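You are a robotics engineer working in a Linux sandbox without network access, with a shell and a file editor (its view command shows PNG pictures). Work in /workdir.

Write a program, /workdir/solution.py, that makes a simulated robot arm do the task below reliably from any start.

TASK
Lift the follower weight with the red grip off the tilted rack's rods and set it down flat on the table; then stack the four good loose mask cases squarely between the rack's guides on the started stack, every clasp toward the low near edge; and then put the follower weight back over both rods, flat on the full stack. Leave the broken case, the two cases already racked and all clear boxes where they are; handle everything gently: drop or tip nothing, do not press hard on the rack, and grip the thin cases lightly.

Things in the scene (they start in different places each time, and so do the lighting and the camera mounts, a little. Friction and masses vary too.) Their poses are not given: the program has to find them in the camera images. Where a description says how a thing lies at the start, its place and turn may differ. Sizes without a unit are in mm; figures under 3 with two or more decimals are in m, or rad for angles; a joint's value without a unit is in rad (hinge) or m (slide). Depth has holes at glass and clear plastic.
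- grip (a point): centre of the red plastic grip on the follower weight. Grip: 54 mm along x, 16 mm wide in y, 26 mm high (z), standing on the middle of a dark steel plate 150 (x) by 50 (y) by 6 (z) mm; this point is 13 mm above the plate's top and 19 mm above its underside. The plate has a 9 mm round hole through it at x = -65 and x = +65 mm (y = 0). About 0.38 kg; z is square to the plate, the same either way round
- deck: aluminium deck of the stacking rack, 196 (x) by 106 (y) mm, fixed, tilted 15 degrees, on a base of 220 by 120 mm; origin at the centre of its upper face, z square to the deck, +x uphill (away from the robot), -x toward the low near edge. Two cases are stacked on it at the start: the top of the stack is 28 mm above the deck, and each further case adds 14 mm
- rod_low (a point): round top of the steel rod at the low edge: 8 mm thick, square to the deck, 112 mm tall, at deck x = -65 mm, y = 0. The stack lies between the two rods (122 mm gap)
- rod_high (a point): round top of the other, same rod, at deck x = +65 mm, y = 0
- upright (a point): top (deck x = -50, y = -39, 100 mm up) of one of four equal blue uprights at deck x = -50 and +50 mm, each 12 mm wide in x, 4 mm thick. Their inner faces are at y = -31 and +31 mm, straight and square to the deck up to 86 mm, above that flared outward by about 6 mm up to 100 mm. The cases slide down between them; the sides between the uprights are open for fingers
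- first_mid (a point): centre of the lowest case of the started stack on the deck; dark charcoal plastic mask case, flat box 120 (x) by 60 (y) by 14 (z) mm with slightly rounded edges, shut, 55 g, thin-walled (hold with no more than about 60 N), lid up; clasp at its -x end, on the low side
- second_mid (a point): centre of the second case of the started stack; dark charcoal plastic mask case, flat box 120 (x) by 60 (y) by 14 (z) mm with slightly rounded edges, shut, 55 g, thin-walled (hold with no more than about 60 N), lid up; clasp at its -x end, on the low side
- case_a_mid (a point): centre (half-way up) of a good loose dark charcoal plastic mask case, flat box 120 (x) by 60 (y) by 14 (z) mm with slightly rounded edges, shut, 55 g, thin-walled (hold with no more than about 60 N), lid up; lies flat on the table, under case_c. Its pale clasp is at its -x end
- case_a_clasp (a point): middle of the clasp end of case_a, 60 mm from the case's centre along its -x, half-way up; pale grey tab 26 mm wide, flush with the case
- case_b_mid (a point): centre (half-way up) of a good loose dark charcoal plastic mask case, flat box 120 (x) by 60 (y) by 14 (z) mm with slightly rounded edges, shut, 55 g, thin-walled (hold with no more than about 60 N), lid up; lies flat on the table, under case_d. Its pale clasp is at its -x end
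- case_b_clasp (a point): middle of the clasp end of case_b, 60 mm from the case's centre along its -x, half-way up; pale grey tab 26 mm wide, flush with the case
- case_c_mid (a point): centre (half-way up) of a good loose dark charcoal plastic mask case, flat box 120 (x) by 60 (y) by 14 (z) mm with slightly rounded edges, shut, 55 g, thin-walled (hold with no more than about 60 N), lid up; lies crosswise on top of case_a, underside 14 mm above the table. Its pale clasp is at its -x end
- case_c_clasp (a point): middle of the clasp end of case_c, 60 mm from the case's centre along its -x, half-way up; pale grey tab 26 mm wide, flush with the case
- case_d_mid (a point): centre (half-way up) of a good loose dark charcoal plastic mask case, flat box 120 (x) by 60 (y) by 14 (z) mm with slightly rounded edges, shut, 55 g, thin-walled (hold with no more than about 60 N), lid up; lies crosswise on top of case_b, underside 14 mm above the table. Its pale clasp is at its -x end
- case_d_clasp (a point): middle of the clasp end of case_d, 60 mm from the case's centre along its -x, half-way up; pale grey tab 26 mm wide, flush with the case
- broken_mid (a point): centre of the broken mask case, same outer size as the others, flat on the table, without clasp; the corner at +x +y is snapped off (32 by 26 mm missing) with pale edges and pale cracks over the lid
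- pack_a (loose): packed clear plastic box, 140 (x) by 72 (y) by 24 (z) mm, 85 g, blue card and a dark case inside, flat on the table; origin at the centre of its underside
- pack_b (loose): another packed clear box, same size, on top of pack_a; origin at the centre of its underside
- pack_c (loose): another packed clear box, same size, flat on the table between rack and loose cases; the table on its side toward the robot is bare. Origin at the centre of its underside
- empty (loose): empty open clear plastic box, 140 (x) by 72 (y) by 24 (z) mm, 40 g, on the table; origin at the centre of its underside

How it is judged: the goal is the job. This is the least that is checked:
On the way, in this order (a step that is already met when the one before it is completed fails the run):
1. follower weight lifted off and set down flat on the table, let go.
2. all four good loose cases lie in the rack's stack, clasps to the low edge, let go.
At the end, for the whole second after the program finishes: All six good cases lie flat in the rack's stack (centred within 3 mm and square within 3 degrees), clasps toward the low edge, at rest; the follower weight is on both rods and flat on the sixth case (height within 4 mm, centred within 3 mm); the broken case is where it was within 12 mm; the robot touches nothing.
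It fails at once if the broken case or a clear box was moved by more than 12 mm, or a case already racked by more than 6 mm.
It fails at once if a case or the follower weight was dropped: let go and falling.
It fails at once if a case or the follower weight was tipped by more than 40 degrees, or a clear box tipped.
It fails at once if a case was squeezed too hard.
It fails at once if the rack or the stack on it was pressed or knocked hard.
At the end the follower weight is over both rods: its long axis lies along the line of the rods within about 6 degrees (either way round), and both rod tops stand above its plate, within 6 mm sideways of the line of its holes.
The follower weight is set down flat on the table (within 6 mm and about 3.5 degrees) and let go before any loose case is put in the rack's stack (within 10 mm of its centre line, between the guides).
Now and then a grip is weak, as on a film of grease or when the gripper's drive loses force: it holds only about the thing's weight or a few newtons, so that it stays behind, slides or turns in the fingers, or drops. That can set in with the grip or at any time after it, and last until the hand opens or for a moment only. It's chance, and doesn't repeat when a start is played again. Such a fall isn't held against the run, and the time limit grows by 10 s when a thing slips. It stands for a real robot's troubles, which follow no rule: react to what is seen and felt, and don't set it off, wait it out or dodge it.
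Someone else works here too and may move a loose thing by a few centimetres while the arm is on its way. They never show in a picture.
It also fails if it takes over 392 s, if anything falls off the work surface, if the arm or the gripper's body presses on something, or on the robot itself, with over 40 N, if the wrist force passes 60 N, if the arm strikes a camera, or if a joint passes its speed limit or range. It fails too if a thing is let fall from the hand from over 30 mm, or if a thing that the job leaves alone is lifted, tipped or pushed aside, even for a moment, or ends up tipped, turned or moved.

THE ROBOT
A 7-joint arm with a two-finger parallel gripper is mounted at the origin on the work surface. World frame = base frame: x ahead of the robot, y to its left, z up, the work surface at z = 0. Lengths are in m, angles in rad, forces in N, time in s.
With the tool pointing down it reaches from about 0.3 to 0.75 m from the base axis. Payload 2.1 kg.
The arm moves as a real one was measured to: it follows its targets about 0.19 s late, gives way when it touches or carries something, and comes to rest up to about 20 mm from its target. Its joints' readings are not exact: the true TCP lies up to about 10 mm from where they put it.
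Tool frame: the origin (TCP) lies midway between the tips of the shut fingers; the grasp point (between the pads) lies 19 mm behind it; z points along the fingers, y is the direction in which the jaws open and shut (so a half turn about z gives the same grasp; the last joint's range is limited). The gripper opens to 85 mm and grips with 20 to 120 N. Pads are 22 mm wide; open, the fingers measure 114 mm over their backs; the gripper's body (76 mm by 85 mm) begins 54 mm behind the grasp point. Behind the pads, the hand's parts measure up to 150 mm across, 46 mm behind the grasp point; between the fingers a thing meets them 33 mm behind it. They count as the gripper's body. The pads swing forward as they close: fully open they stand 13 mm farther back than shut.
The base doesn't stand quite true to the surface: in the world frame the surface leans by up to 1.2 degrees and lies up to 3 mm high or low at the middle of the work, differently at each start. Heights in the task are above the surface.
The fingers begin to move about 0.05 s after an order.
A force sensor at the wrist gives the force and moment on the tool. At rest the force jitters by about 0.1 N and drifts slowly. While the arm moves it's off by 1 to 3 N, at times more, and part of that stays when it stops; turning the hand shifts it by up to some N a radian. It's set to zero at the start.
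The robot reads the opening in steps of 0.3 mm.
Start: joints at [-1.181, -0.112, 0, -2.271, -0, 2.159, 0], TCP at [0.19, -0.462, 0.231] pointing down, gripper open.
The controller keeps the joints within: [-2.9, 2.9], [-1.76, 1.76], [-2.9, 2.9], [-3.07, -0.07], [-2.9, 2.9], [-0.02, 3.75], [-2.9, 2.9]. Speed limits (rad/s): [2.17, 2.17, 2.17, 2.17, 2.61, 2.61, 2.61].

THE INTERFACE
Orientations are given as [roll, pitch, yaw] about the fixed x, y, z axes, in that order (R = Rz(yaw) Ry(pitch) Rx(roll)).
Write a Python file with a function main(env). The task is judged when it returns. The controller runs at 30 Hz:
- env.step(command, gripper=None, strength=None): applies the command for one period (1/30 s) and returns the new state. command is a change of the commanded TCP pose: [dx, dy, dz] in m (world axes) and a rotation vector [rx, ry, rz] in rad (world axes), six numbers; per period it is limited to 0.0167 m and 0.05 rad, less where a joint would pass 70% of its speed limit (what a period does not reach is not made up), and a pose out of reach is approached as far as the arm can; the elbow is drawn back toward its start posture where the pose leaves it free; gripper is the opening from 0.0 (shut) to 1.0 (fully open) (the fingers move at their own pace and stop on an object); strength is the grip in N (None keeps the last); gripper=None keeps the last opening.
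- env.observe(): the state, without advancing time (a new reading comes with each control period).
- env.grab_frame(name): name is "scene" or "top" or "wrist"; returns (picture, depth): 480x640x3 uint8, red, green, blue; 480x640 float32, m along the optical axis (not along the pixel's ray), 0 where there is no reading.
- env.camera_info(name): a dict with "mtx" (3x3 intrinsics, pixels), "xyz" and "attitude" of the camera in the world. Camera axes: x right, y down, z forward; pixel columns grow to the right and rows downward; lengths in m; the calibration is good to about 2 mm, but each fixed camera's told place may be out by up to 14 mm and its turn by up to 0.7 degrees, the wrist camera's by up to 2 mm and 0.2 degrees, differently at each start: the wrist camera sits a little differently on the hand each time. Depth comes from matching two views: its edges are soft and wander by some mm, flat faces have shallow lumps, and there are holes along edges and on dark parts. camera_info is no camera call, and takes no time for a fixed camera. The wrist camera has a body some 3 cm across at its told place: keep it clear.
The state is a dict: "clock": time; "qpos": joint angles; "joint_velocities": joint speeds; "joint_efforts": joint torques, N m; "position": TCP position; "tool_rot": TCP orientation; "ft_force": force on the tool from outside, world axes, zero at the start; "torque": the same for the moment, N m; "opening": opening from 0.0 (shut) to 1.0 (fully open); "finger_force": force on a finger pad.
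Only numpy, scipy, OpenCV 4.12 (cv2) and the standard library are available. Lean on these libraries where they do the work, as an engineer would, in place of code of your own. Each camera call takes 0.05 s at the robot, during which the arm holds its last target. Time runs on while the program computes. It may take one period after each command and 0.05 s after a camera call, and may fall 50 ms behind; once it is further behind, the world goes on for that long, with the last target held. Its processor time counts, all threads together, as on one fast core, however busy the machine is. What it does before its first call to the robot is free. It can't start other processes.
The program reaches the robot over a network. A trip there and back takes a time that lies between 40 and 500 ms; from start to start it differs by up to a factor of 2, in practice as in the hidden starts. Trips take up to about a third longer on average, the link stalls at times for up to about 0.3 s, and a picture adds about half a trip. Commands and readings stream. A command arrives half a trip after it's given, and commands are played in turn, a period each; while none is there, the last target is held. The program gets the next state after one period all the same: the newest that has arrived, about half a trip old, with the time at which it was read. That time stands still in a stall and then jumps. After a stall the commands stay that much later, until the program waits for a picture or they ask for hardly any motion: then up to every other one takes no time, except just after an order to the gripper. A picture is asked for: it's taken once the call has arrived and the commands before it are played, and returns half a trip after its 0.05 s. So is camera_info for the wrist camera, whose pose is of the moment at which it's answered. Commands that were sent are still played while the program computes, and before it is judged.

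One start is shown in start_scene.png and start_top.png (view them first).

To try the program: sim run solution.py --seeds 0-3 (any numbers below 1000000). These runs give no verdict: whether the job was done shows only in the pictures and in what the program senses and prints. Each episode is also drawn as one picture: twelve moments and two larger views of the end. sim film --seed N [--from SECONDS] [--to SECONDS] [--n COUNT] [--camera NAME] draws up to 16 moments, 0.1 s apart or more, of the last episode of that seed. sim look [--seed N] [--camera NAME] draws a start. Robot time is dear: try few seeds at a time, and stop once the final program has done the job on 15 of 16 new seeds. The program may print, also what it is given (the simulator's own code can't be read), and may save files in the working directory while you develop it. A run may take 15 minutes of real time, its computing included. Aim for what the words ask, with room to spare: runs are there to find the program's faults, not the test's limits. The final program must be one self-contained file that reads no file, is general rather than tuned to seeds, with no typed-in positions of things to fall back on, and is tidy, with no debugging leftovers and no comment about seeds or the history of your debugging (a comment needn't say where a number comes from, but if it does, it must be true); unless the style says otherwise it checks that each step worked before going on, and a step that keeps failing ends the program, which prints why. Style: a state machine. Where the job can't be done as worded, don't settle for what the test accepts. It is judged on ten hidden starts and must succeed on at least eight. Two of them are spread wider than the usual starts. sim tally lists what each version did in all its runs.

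View /workdir/start_scene.png

View /workdir/start_top.png

```bash
cd /workdir; ls -la; sim --help; sim run --help; sim film --help; sim look --help; nproc; python3 -V
```

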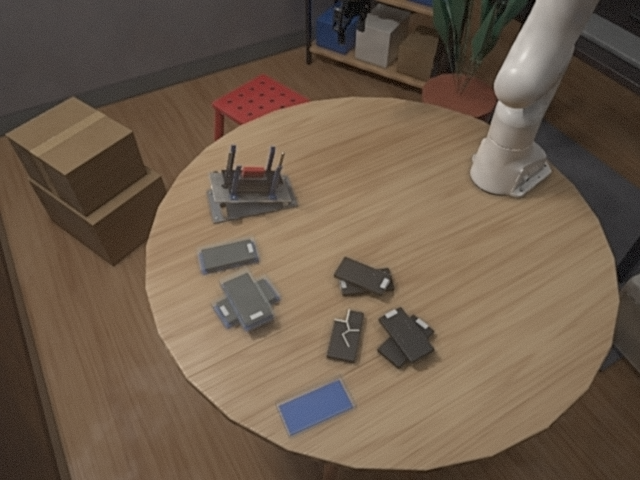

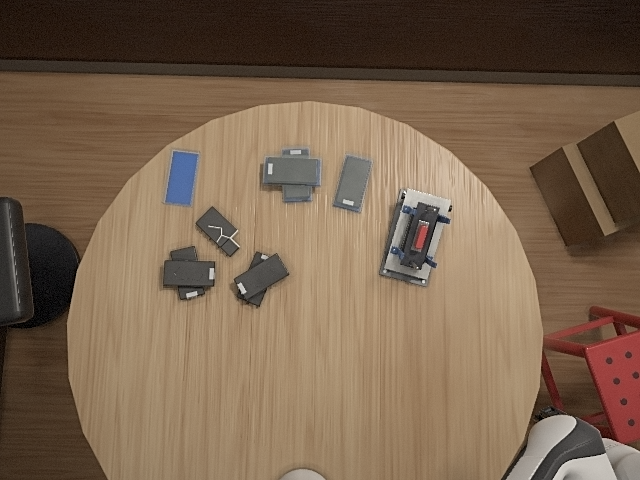

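```text
total 840
drwxr-xr-x  3 agent agent   4096 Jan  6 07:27 .
drwxr-xr-x 23 root  root    4096 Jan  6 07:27 ..
drwxr-xr-x  2 agent agent   4096 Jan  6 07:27 pics
-rw-r--r--  1 agent agent 427159 Jan  1  1970 start_scene.png
-rw-r--r--  1 agent agent 414367 Jan  1  1970 start_top.png
usage: sim [-h] {run,look,film,tally} ...

positional arguments:
  {run,look,film,tally}

options:
  -h, --help            show this help message and exit
usage: sim run [-h] [--seeds SEEDS] [--film] program

positional arguments:
  program

options:
  -h, --help     show this help message and exit
  --seeds SEEDS
  --film
usage: sim film [-h] [--seed SEED] [--from START] [--to STOP] [--n N]
                [--camera CAMERA]

options:
  -h, --help       show this help message and exit
  --seed SEED
  --from START
  --to STOP
  --n N
  --camera CAMERA
usage: sim look [-h] [--seed SEED] [--camera CAMERA]

options:
  -h, --help       show this help message and exit
  --seed SEED
  --camera CAMERA
4
Python 3.13.15
```

```bash
cd /workdir; mkdir -p d; cat > probe.py <<'E'
import numpy as np, pickle, time, os
def main(env):
    s=env.observe(); print(s)
    out={}
    for n in ['top','scene','wrist']:
        t=env.observe()['clock']
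        out[n]=(env.grab_frame(n),env.camera_info(n))
        print(n,out[n][1],t,env.observe()['clock'])
    out['s']=s
    pickle.dump(out,open('/workdir/d/p%d.pkl'%(int(time.time()*1000)%10**9),'wb'))
E
time sim run probe.py --seeds 0-5; ls d pics; sim tally
```

```text
seed 0: ran (2.68 s)
  peaks (forces smoothed over 0.04 s; joint_speed as a share of its limit): {'wrist_N': 0.08, 'joint_speed': 0.0}
  printed:
    {'clock': 0.0, 'qpos': array([-1.18101004e+00, -1.07543735e-01,  1.92605894e-05, -2.27487139e+00,
           -1.63272483e-07,  2.15901581e+00,  1.88975949e-05]), 'joint_velocities': array([-0.00224856, -0.00080299, -0.00179304,  0.00041503,  0.00107272,
            0.00390682,  0.00048052]), 'joint_efforts': array([ -0.1334561 , -27.00910754,  -0.21311718,  23.44404169,
             0.58054497,   2.74195789,   0.04648713]), 'position': array([ 0.18916683, -0.46045383,  0.22743718]), 'tool_rot': array([ 3.14159029,  0.00831184, -1.18100971]), 'ft_force': array([0., 0., 0.]), 'torque': array([-0.00263328, -0.0017033 , -0.00396087]), 'finger_force': 0.0, 'opening': 1.0002927400468384}
    top {'mtx': array([[520.1078763 ,   0.        , 301.55675344],
           [  0.        , 520.1078763 , 244.61913304],
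           [  0.        ,   0.        ,   1.        ]]), 'xyz': array([0.43769084, 0.00321451, 1.2574915 ]), 'attitude': array([-3.00739676,  0.00980573, -1.58381306])} 0.0 0.2667
    scene {'mtx': array([[521.58645459,   0.        , 323.73621261],
           [  0.        , 521.58645459, 242.15593024],
           [  0.        ,   0.        ,   1.        ]]), 'xyz': array([0.92395514, 0.66398902, 1.01939158]), 'attitude': array([-2.46208983, -0.01893675,  2.65012594])} 0.2667 0.6833
    wrist {'mtx': array([[534.71946498,   0.        , 320.74022684],
           [  0.        , 534.71946498, 237.48325386],
           [  0.        ,   0.        ,   1.        ]]), 'xyz': array([ 0.1681735 , -0.39694728,  0.37017878]), 'attitude': array([ 2.87708960e+00, -4.42564759e-04,  3.90857078e-01])} 0.6833 1.2667
seed 1: ran (3.05 s)
  peaks (forces smoothed over 0.04 s; joint_speed as a share of its limit): {'wrist_N': 0.05, 'joint_speed': 0.0}
  printed:
    {'clock': 0.0, 'qpos': array([-1.18099781e+00, -1.07549996e-01,  2.25021682e-06, -2.27489414e+00,
            3.33572327e-06,  2.15904369e+00, -5.14078635e-06]), 'joint_velocities': array([-2.14899235e-03,  2.36458392e-05,  2.67600240e-03,  2.23747258e-03,
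            1.43575801e-03,  1.68566607e-03,  1.23456443e-03]), 'joint_efforts': array([  0.39679916, -27.1042371 ,   0.37133797,  23.43193363,
             0.60919375,   2.74092737,   0.0443864 ]), 'position': array([ 0.18916497, -0.46045324,  0.22743245]), 'tool_rot': array([-3.14159009,  0.00830045, -1.18099228]), 'ft_force': array([0., 0., 0.]), 'torque': array([ 0.00390862, -0.00894275,  0.0026458 ]), 'finger_force': 0.0, 'opening': 1.0002927400468384}
    top {'mtx': array([[520.1078763 ,   0.        , 301.55675344],
           [  0.        , 520.1078763 , 244.61913304],
           [  0.        ,   0.        ,   1.        ]]), 'xyz': array([0.43090937, 0.03219907, 1.27214127]), 'attitude': array([-3.01389686,  0.00743434, -1.59064815])} 0.0 0.3167
    scene {'mtx': array([[521.58645459,   0.        , 323.73621261],
           [  0.        , 521.58645459, 242.15593024],
           [  0.        ,   0.        ,   1.        ]]), 'xyz': array([0.94573997, 0.65727052, 0.95685824]), 'attitude': array([-2.44433864, -0.01948639,  2.63137681])} 0.3167 0.8167
    wrist {'mtx': array([[534.71946498,   0.        , 320.74022684],
           [  0.        , 534.71946498, 237.48325386],
           [  0.        ,   0.        ,   1.        ]]), 'xyz': array([ 0.16817111, -0.39694358,  0.37018134]), 'attitude': array([ 2.87708679e+00, -4.42503509e-04,  3.90857357e-01])} 0.8167 1.625
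seed 2: ran (2.76 s)
  peaks (forces smoothed over 0.04 s; joint_speed as a share of its limit): {'wrist_N': 0.08, 'joint_speed': 0.0}
  printed:
    {'clock': 0.0, 'qpos': array([-1.18098151e+00, -1.07528540e-01,  1.00886643e-05, -2.27487022e+00,
           -9.91718976e-06,  2.15905845e+00,  2.84276164e-06]), 'joint_velocities': array([ 0.00160405,  0.00066063,  0.0020064 , -0.00196501,  0.00133746,
            0.00035875,  0.0004236 ]), 'joint_efforts': array([-2.57783737e-01, -2.69794287e+01, -3.76946646e-01,  2.34522611e+01,
            5.87853618e-01,  2.74641116e+00,  1.52553261e-02]), 'position': array([ 0.18917833, -0.46046088,  0.2274338 ]), 'tool_rot': array([ 3.14158334,  0.00828323, -1.18096883]), 'ft_force': array([0., 0., 0.]), 'torque': array([ 0.00098437,  0.00513554, -0.00279701]), 'finger_force': 0.0, 'opening': 1.0002927400468384}
    top {'mtx': array([[520.1078763 ,   0.        , 301.55675344],
           [  0.        , 520.1078763 , 244.61913304],
           [  0.        ,   0.        ,   1.        ]]), 'xyz': array([0.42378413, 0.02612716, 1.28289021]), 'attitude': array([-2.99511663, -0.01106765, -1.55766773])} 0.0 0.2833
    scene {'mtx': array([[521.58645459,   0.        , 323.73621261],
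           [  0.        , 521.58645459, 242.15593024],
           [  0.        ,   0.        ,   1.        ]]), 'xyz': array([0.93683982, 0.67412806, 0.99726464]), 'attitude': array([-2.45254245,  0.01010128,  2.63332791])} 0.2833 0.675
    wrist {'mtx': array([[534.71946498,   0.        , 320.74022684],
           [  0.        , 534.71946498, 237.48325386],
           [  0.        ,   0.        ,   1.        ]]), 'xyz': array([ 0.16817266, -0.39694788,  0.37017658]), 'attitude': array([ 2.87709019e+00, -4.42456682e-04,  3.90857387e-01])} 0.675 1.3417
seed 3: ran (2.81 s)
  peaks (forces smoothed over 0.04 s; joint_speed as a share of its limit): {'wrist_N': 0.08, 'joint_speed': 0.0}
  printed:
    {'clock': 0.0, 'qpos': array([-1.18099298e+00, -1.07580635e-01,  3.29977851e-05, -2.27490272e+00,
            1.96181209e-05,  2.15903359e+00,  6.82360848e-06]), 'joint_velocities': array([ 3.83703482e-04,  7.10270824e-04, -2.01841520e-04, -2.09610886e-03,
           -1.15484310e-04, -1.82770187e-03, -3.93319949e-06]), 'joint_efforts': array([ -0.53421303, -27.30079076,  -0.69889034,  23.30035098,
             0.57876373,   2.7347386 ,   0.05354208]), 'position': array([ 0.18918248, -0.4604425 ,  0.22744298]), 'tool_rot': array([-3.14158002,  0.00828849, -1.18097791]), 'ft_force': array([0., 0., 0.]), 'torque': array([-0.00260136, -0.00361636, -0.00553004]), 'finger_force': 0.0, 'opening': 1.0002927400468384}
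    top {'mtx': array([[520.1078763 ,   0.        , 301.55675344],
           [  0.        , 520.1078763 , 244.61913304],
           [  0.        ,   0.        ,   1.        ]]), 'xyz': array([0.41498013, 0.0202634 , 1.27773566]), 'attitude': array([-3.01232034,  0.00838932, -1.54708477])} 0.0 0.2833
    scene {'mtx': array([[521.58645459,   0.        , 323.73621261],
           [  0.        , 521.58645459, 242.15593024],
           [  0.        ,   0.        ,   1.        ]]), 'xyz': array([0.92243947, 0.66854587, 0.99773285]), 'attitude': array([-2.45554931,  0.02254717,  2.64011821])} 0.2833 0.7417
    wrist {'mtx': array([[534.71946498,   0.        , 320.74022684],
           [  0.        , 534.71946498, 237.48325386],
           [  0.        ,   0.        ,   1.        ]]), 'xyz': array([ 0.16818291, -0.39693072,  0.37018688]), 'attitude': array([ 2.87708039e+00, -4.38693603e-04,  3.90892436e-01])} 0.7417 1.375
seed 4: ran (2.88 s)
  peaks (forces smoothed over 0.04 s; joint_speed as a share of its limit): {'wrist_N': 0.06, 'joint_speed': 0.0}
  printed:
    {'clock': 0.0, 'qpos': array([-1.18099488e+00, -1.07564337e-01,  6.73568080e-06, -2.27488375e+00,
            5.84017367e-06,  2.15903392e+00, -1.96002825e-05]), 'joint_velocities': array([-7.47188304e-04, -5.45853236e-04, -1.22405358e-03,  7.11169861e-04,
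            1.08129931e-03, -4.48434104e-04, -1.61323425e-05]), 'joint_efforts': array([ 3.13945598e-01, -2.72565379e+01,  2.34726270e-01,  2.33670269e+01,
            5.74670045e-01,  2.76185888e+00,  6.28405022e-03]), 'position': array([ 0.18916998, -0.46045467,  0.22744343]), 'tool_rot': array([-3.14158838,  0.00828549, -1.18097183]), 'ft_force': array([0., 0., 0.]), 'torque': array([ 0.0102716 , -0.00737749,  0.01103052]), 'finger_force': 0.0, 'opening': 1.0002927400468384}
    top {'mtx': array([[520.1078763 ,   0.        , 301.55675344],
           [  0.        , 520.1078763 , 244.61913304],
           [  0.        ,   0.        ,   1.        ]]), 'xyz': array([0.4275021 , 0.02103026, 1.27441831]), 'attitude': array([-3.00711076,  0.01177738, -1.56433463])} 0.0 0.3167
    scene {'mtx': array([[521.58645459,   0.        , 323.73621261],
           [  0.        , 521.58645459, 242.15593024],
           [  0.        ,   0.        ,   1.        ]]), 'xyz': array([0.95056616, 0.70043296, 0.99215559]), 'attitude': array([-2.4183227 , -0.00717165,  2.61404   ])} 0.3167 0.7333
    wrist {'mtx': array([[534.71946498,   0.        , 320.74022684],
           [  0.        , 534.71946498, 237.48325386],
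           [  0.        ,   0.        ,   1.        ]]), 'xyz': array([ 0.16816954, -0.39694076,  0.37018408]), 'attitude': array([ 2.87708389e+00, -4.42382984e-04,  3.90857561e-01])} 0.7333 1.4
seed 5: ran (2.73 s)
  peaks (forces smoothed over 0.04 s; joint_speed as a share of its limit): {'wrist_N': 0.06, 'joint_speed': 0.0}
  printed:
    {'clock': 0.0, 'qpos': array([-1.18099234e+00, -1.07524763e-01,  3.62010023e-06, -2.27488009e+00,
            8.07991229e-06,  2.15902926e+00, -2.31544766e-05]), 'joint_velocities': array([-1.05806013e-03, -2.43689198e-03,  9.74416408e-04,  6.68594911e-05,
            1.31802259e-03, -2.79367878e-03, -1.45745098e-03]), 'joint_efforts': array([ -0.17858668, -26.89751226,  -0.28311929,  23.45168634,
             0.57085059,   2.7485412 ,   0.0587745 ]), 'position': array([ 0.18916865, -0.46045098,  0.22742498]), 'tool_rot': array([-3.14158616,  0.00832606, -1.18097007]), 'ft_force': array([0., 0., 0.]), 'torque': array([-0.00086807,  0.00232354,  0.00372466]), 'finger_force': 0.0, 'opening': 1.0002927400468384}
    top {'mtx': array([[520.1078763 ,   0.        , 301.55675344],
           [  0.        , 520.1078763 , 244.61913304],
           [  0.        ,   0.        ,   1.        ]]), 'xyz': array([0.42442591, 0.01839767, 1.25881667]), 'attitude': array([-3.01001298e+00,  1.84290212e-04, -1.59229137e+00])} 0.0 0.4417
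    scene {'mtx': array([[521.58645459,   0.        , 323.73621261],
           [  0.        , 521.58645459, 242.15593024],
           [  0.        ,   0.        ,   1.        ]]), 'xyz': array([0.9341114 , 0.65101227, 1.00210855]), 'attitude': array([-2.45247797, -0.0256203 ,  2.68906517])} 0.4417 0.7833
    wrist {'mtx': array([[534.71946498,   0.        , 320.74022684],
           [  0.        , 534.71946498, 237.48325386],
           [  0.        ,   0.        ,   1.        ]]), 'xyz': array([ 0.16817464, -0.39695122,  0.37017386]), 'attitude': array([ 2.87709385e+00, -4.42336211e-04,  3.90857364e-01])} 0.7833 1.325
6 run
d:
p220741714.pkl
p220741727.pkl
p220741729.pkl
p220743015.pkl
p220757646.pkl
p220757696.pkl

pics:
version 1, probe.py: 6 runs, on seeds 0-5; peak wrist force 0 N, highest fall 0 mm, largest shift of a thing to be left alone 0 mm
The program as it stands hasn't run.

real	0m33.012s
user	0m0.068s
sys	0m0.017s
```

```bash
cd /workdir; cat > v1.py <<'E'
import pickle,glob,cv2,numpy as np
fs=sorted(glob.glob('d/p*.pkl'))
T=[];D=[]
for f in fs:
    o=pickle.load(open(f,'rb'))
    (im,d),ci=o['top']
    T.append(cv2.resize(im[90:370,110:530,::-1],None,fx=1.6,fy=1.6,interpolation=cv2.INTER_CUBIC))
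    from scipy.spatial.transform import Rotation as Ro
    R=Ro.from_euler('xyz',ci['attitude']).as_matrix();K=ci['mtx']
    v,u=np.mgrid[:480,:640]
    P=np.stack([(u-K[0,2])/K[0,0]*d,(v-K[1,2])/K[1,1]*d,d],-1)@R.T+ci['xyz']
    z=np.clip((P[...,2]+0.02)/0.08*255,0,255).astype(np.uint8)
    c=cv2.applyColorMap(z,cv2.COLORMAP_JET);c[d==0]=0
    D.append(cv2.resize(c[90:370,110:530],None,fx=1.6,fy=1.6,interpolation=0))
cv2.imwrite('d/a.png',np.vstack([np.hstack(T[:3]),np.hstack(T[3:])]))
cv2.imwrite('d/b.png',np.vstack([np.hstack(D[:3]),np.hstack(D[3:])]))
cv2.imwrite('d/c.png',o['wrist'][0][0][...,::-1])
E
python3 v1.py; ls pics
```

View /workdir/d/a.png

View /workdir/d/b.png

View /workdir/d/c.png

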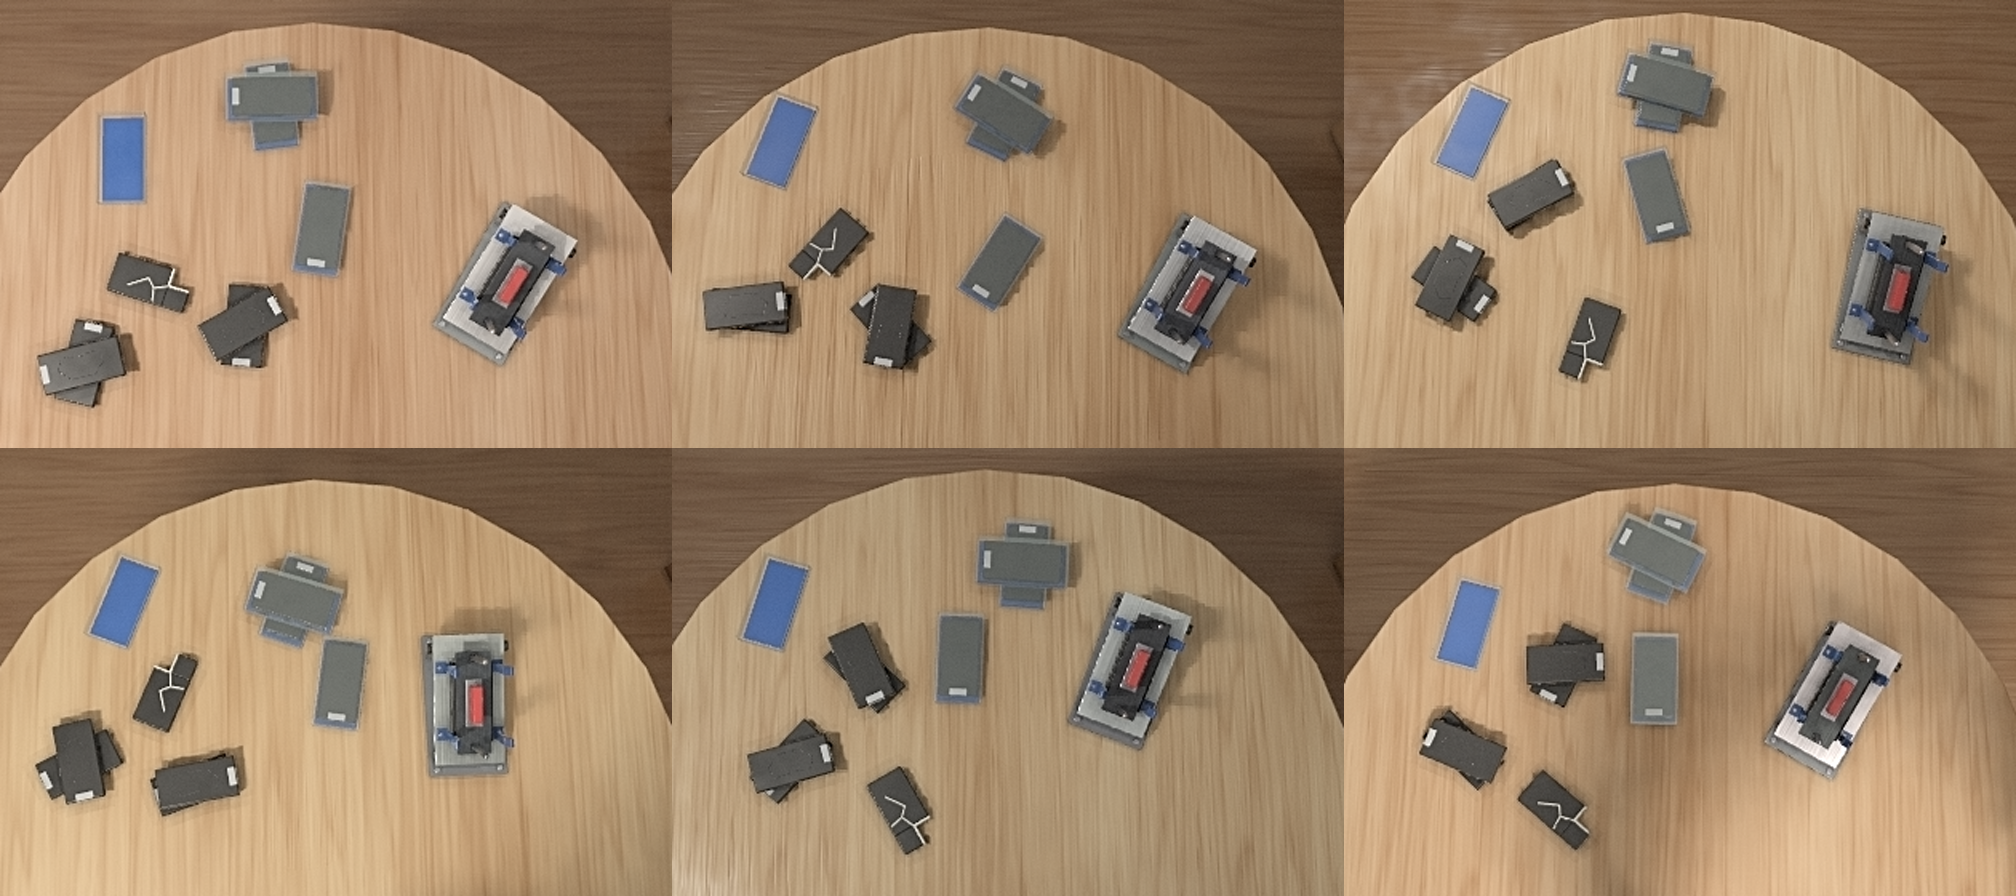

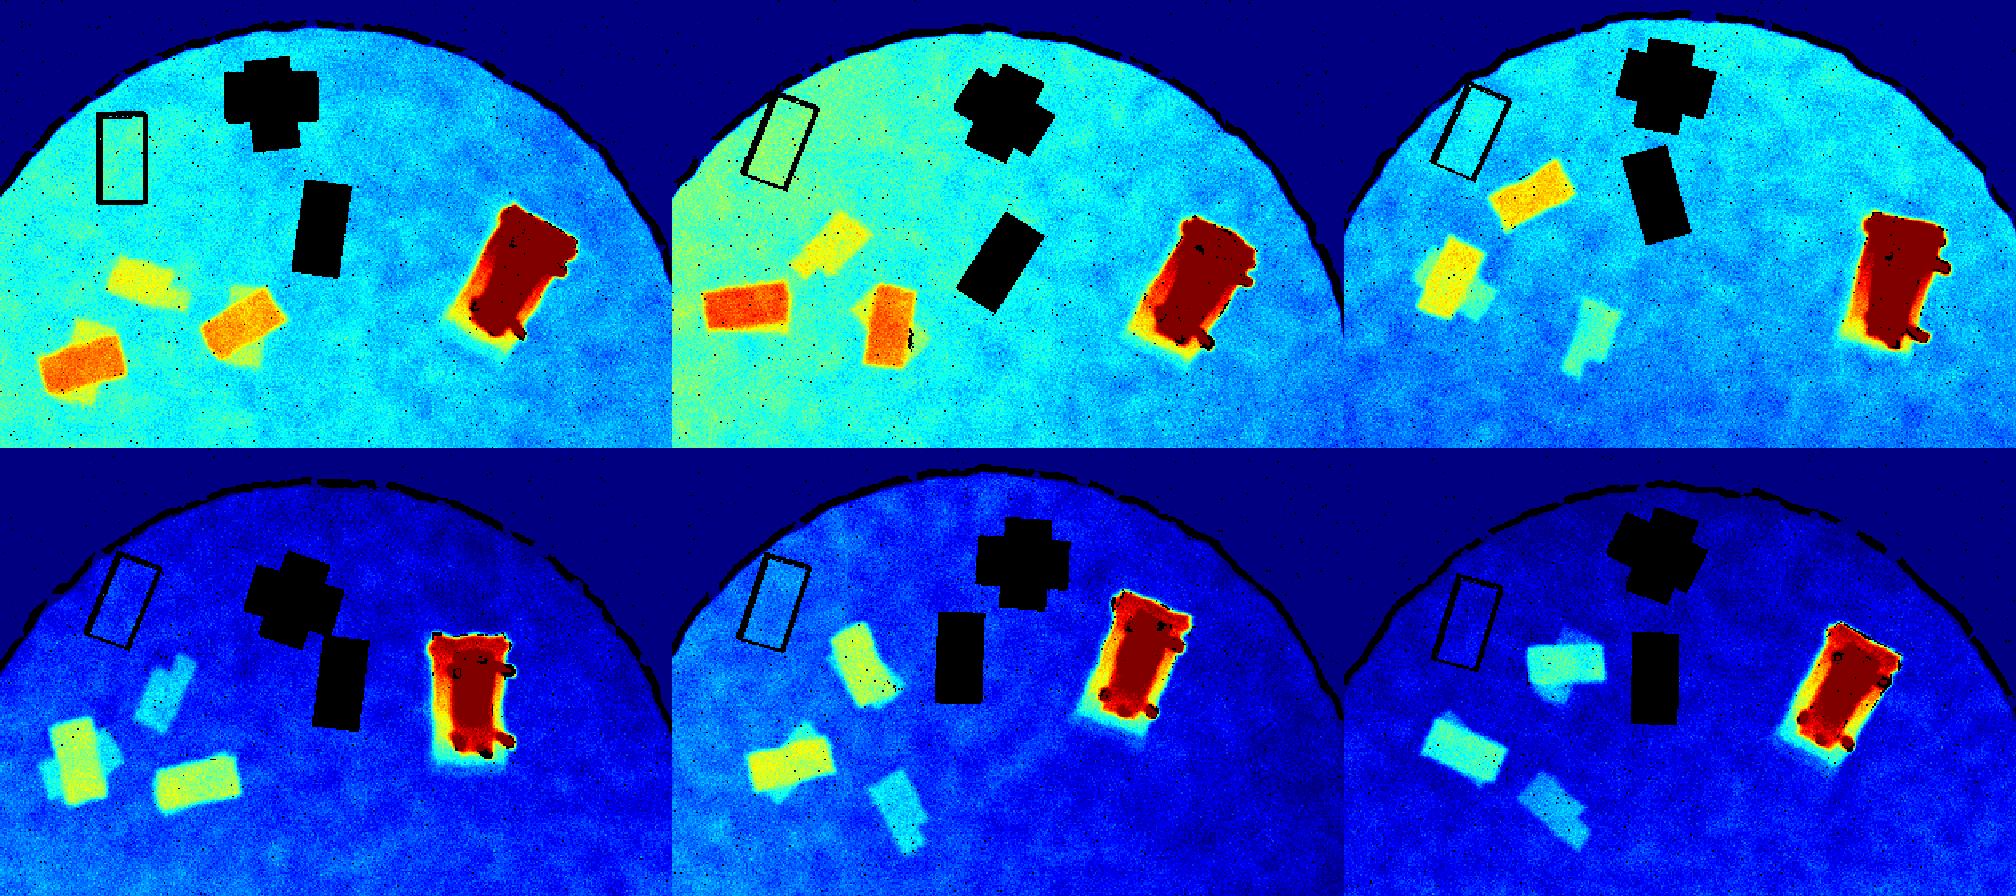

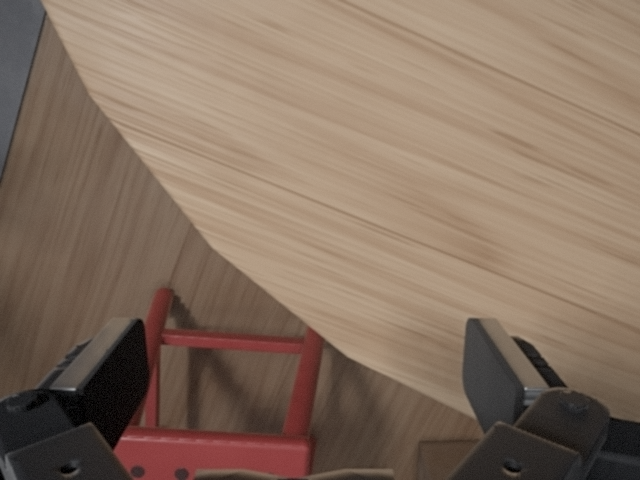

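```bash
cd /workdir; cat > probe2.py <<'E'
import numpy as np, pickle, time, cv2
from scipy.spatial.transform import Rotation as Ro
def cloud(d,ci):
    R=Ro.from_euler('xyz',ci['attitude']).as_matrix();K=ci['mtx']
    v,u=np.mgrid[:480,:640]
    return np.stack([(u-K[0,2])/K[0,0]*d,(v-K[1,2])/K[1,1]*d,d],-1)@R.T+ci['xyz']
def down(yaw,tilt=0): return Ro.from_euler('ZYX',[yaw,-tilt,np.pi])
class A:
    def __init__(s,env):
        s.env=env; s.s=env.observe(); s.p=s.s['position'].copy(); s.R=Ro.from_euler('xyz',s.s['tool_rot']); s.log=[]; s.fr=[]; s.tag=''
    def step(s,dp=np.zeros(3),dr=np.zeros(3),g=None,f=None):
        s.s=s.env.step(np.r_[dp,dr],g,f); s.p=s.p+dp; s.R=Ro.from_rotvec(dr)*s.R
        s.log.append((s.tag,s.p.copy(),s.R.as_rotvec(),s.s))
    def wait(s,t,g=None,f=None):
        for i in range(int(t*30)): s.step(g=g,f=f)
    def rel(s,dp,dr=np.zeros(3),v=0.2,w=0.8):
        dp=np.array(dp,float);dr=np.array(dr,float)
        n=int(30*max(0.2,1.5*np.linalg.norm(dp)/v,1.5*np.linalg.norm(dr)/w))
        t=np.linspace(0,1,n+1); u=np.diff(3*t*t-2*t**3)
        for k in u: s.step(dp*k,dr*k)
    def err(s,p,R): return p-s.s['position'],(R*Ro.from_euler('xyz',s.s['tool_rot']).inv()).as_rotvec()
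    def go(s,p,R,n=2):
        for i in range(n):
            s.rel(*s.err(p,R)); s.wait(0.9)
            e=s.err(p,R); print(s.tag,i,np.round(e[0]*1e3,1),np.round(np.degrees(e[1]),2),np.round(s.s['ft_force'],1))
    def snap(s,n='wrist'):
        im,d=s.env.grab_frame(n); ci=s.env.camera_info(n); s.fr.append((s.tag,im,d,ci,s.env.observe())); return im,d,ci
def main(env):
    a=A(env); a.tag='top'
    im,d,ci=a.snap('top'); P=cloud(d,ci); f=im.astype(float)
    red=(f[...,0]>1.8*f[...,1])&(f[...,0]>100)&(d>0)&(P[...,2]>0.03)&(P[...,0]>.3)
    g=np.median(P[red],0); Q=P[(np.linalg.norm(P[...,:2]-g[:2],axis=-1)<.14)&(P[...,2]>.03)&(d>0)][:,:2]
    ax=np.linalg.svd(Q-Q.mean(0),full_matrices=False)[2][0]; ax*=np.sign(ax[0]); yaw=np.arctan2(ax[1],ax[0]); print(g,yaw)
    R=down(yaw,np.radians(15)); z=-R.as_matrix()[:,2]
    a.tag='rack0'; a.go(g+z*0.16,R); a.snap()
    a.tag='rack1'; a.go(g+z*0.09,R,3); a.snap();a.snap()
    for o in (0.72,0.45,0.19,0.0,1.0):
        a.tag='open%.2f'%o; a.wait(1.2,g=o); a.snap()
    a.tag='rack2'; a.go(g+z*0.12,down(yaw+1.2)); a.snap()
    dark=(f.max(-1)<90)&(P[...,2]>0.015)&(P[...,2]<0.05)&(P[...,1]>-0.03)&(d>0)&(P[...,0]>.25)&(P[...,0]<.7)
    n,l,st,c=cv2.connectedComponentsWithStats(dark.astype(np.uint8)); k=1+np.argmax(st[1:,4]); c=np.median(P[l==k],0)
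    a.tag='pile0'; a.go(c+[0,0,.2],down(0)); a.snap()
    a.tag='pile1'; a.go(c+[0,0,.1],down(0)); a.snap()
    a.tag='pile2'; a.go(c+[0,0,.04],down(0)); a.snap()
    a.tag='pile3'; a.go(c+[0,0,.1],down(2.0)); a.snap()
    a.tag='bare'; a.go(np.array([.38,-.08,.08]),down(0)); a.snap()
    for ax in range(3):
        a.tag='ramp%d'%ax
        for sg in (1,-1,-1,1):
            for i in range(45): a.step(np.eye(3)[ax]*sg*0.0002)
        a.wait(.5)
    a.tag='touch'; a.go(np.array([.38,-.08,.02]),down(0),1); a.wait(1,g=0.0); f0=a.s['ft_force'][2]; a.snap()
    for i in range(300):
        a.step(np.array([0,0,-0.0002]))
        if a.s['ft_force'][2]-f0>8: break
    a.wait(1)
    for i in range(60): a.step(np.array([0,0,0.0004]))
    pickle.dump((a.log,a.fr),open('/workdir/d/q%d.pkl'%(int(time.time()*1000)%10**9),'wb'))
E
time sim run probe2.py --seeds 0-1; ls d pics; python3 -c "import matplotlib"
```

```text
seed 0: ran (82.78 s)
  peaks (forces smoothed over 0.04 s; joint_speed as a share of its limit): {'wrist_N': 11.95, 'joint_speed': 0.31}
  printed:
    [ 0.53595735 -0.2728464   0.10500216] -0.5376740836680804
    rack0 0 [ 8.4 -2.9  3.4] [-0.67 -0.58 -0.5 ] [-1.3  0.  -0.5]
    rack0 1 [ 0.  -0.1  0.3] [-0.04 -0.05 -0.01] [-1.3 -0.2 -0.6]
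    rack1 0 [-3.1  1.1  2.7] [-0.17 -0.13 -0.  ] [-1.5 -0.1 -0.5]
    rack1 1 [-3.4  1.7  1. ] [-0.03  0.02  0.02] [-1.2 -0.2 -0.4]
    rack1 2 [-3.8  1.9 -1.3] [0.1  0.2  0.01] [-1.4 -0.2 -0.4]
    rack2 0 [ 4.4 -2.2 -3.1] [-0.81  1.9   1.48] [-2.5 -2.1 -0. ]
    rack2 1 [-0.3 -0.3  0.5] [-0.12  0.06 -0.17] [-2.6 -2.2 -0.2]
    pile0 0 [-2.2  6.9  3. ] [ 0.59 -1.01 -1.83] [-2.5 -0.8  0.4]
    pile0 1 [-1.7 -0.5 -1.4] [ 0.27 -0.57 -0.11] [-2.4 -0.5  0.2]
    pile1 0 [ 4.9 -0.7 -2.1] [-0.59 -0.48  0.24] [-2.1 -0.7  0.3]
    pile1 1 [ 2.5 -1.5 -2.8] [-0.61  0.04  0.28] [-2.2 -0.6  0.2]
    pile2 0 [ 0.5 -0.5  1.6] [-0.19 -0.09  0.12] [-2.4 -0.8  0. ]
    pile2 1 [ 0.3 -0.   1.6] [-0.02 -0.04  0.03] [-2.3 -0.7  0.1]
    pile3 0 [-7.2  1.2  4.2] [-0.71  0.08  0.79] [-0.7 -4.2  0.1]
    pile3 1 [-4.2 -1.5 -2. ] [-0.56 -0.16  0.23] [-0.7 -4.   0. ]
    bare 0 [ 5.  -2.8 -2.6] [-0.86 -1.24 -1.14] [-2.4 -0.8  0.1]
    bare 1 [ 1.2  0.3 -2. ] [-0.01  0.16  0.06] [-2.3 -0.6  0.3]
    touch 0 [ 2.9  0.1 -6.1] [ 0.17 -0.03  0.59] [-2.3 -0.7  0.5]
seed 1: ran (85.88 s)
  peaks (forces smoothed over 0.04 s; joint_speed as a share of its limit): {'wrist_N': 11.6, 'joint_speed': 0.31}
  printed:
    [ 0.56538943 -0.20434288  0.08927843] 0.06391249937621106
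    rack0 0 [9.7 0.2 3.3] [ 0.06 -1.11  0.58] [0.2 1.7 0.3]
    rack0 1 [0.2 0.  0.3] [ 0.04 -0.08 -0.05] [0.3 1.7 0.4]
    rack1 0 [-3.4  0.7  2.7] [-0.27 -0.01 -0.15] [0.1 1.7 0.5]
    rack1 1 [-3.8  1.   1. ] [-0.15  0.13 -0.15] [0.  1.7 0.3]
    rack1 2 [-4.3  1.4 -1.3] [-0.02  0.32 -0.14] [0.3 1.6 0.4]
    rack2 0 [ 4.2 -3.9 -3.3] [-1.57  1.18  0.95] [-0.6  2.7 -0. ]
    rack2 1 [-0.7 -1.5  0.5] [-0.22  0.07 -0.84] [-0.8  2.6 -0. ]
    pile0 0 [ 0.1  7.5 -0. ] [-0.87 -0.91 -0.87] [ 0.5  1.7 -0. ]
    pile0 1 [ 1.2 -1.3  0. ] [-0.24 -0.22  0.01] [0.5 1.5 0.4]
    pile1 0 [-0.8  0.4  1.4] [ 0.94 -1.13  0.17] [0.4 1.5 0.3]
    pile1 1 [-4.7 -2.1  0.9] [0.37 0.24 0.08] [0.4 1.4 0.2]
    pile2 0 [ 4.   4.5 -1.2] [0.29 0.31 0.03] [0.7 1.4 0.2]
    pile2 1 [ 2.2  2.5 -3.3] [-0.02  0.46  0.26] [0.5 1.5 0.3]
    pile3 0 [-5.2 -7.1  7.2] [-0.28 -0.94  0.87] [-1.5  2.2  0.2]
    pile3 1 [-5.6 -2.2 -2.3] [ 0.57  0.33 -0.23] [-1.8  2.3  0.3]
    bare 0 [ 7.6  1.7 -3.2] [-0.56 -1.15 -1.19] [0.7 1.6 0.3]
    bare 1 [ 1.8  0.3 -3.9] [ 0.28  0.3  -0.2 ] [0.5 1.4 0.3]
    touch 0 [ 3.1 -0.3 -5.8] [ 0.04 -0.08  0.45] [0.3 1.5 0.6]
seed 0 drawn, picture: /workdir/pics/film_8_0.png
seed 1 drawn, picture: /workdir/pics/film_8_1.png
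2 run
d:
a.png
b.png
c.png
p220741714.pkl
p220741727.pkl
p220741729.pkl
p220743015.pkl
p220757646.pkl
p220757696.pkl
q221063489.pkl
q221075993.pkl

pics:
film_8_0.png
film_8_1.png

real	4m20.540s
user	0m0.062s
sys	0m0.025s
Traceback (most recent call last):
  File "<string>", line 1, in <module>
    import matplotlib
ModuleNotFoundError: No module named 'matplotlib'
```

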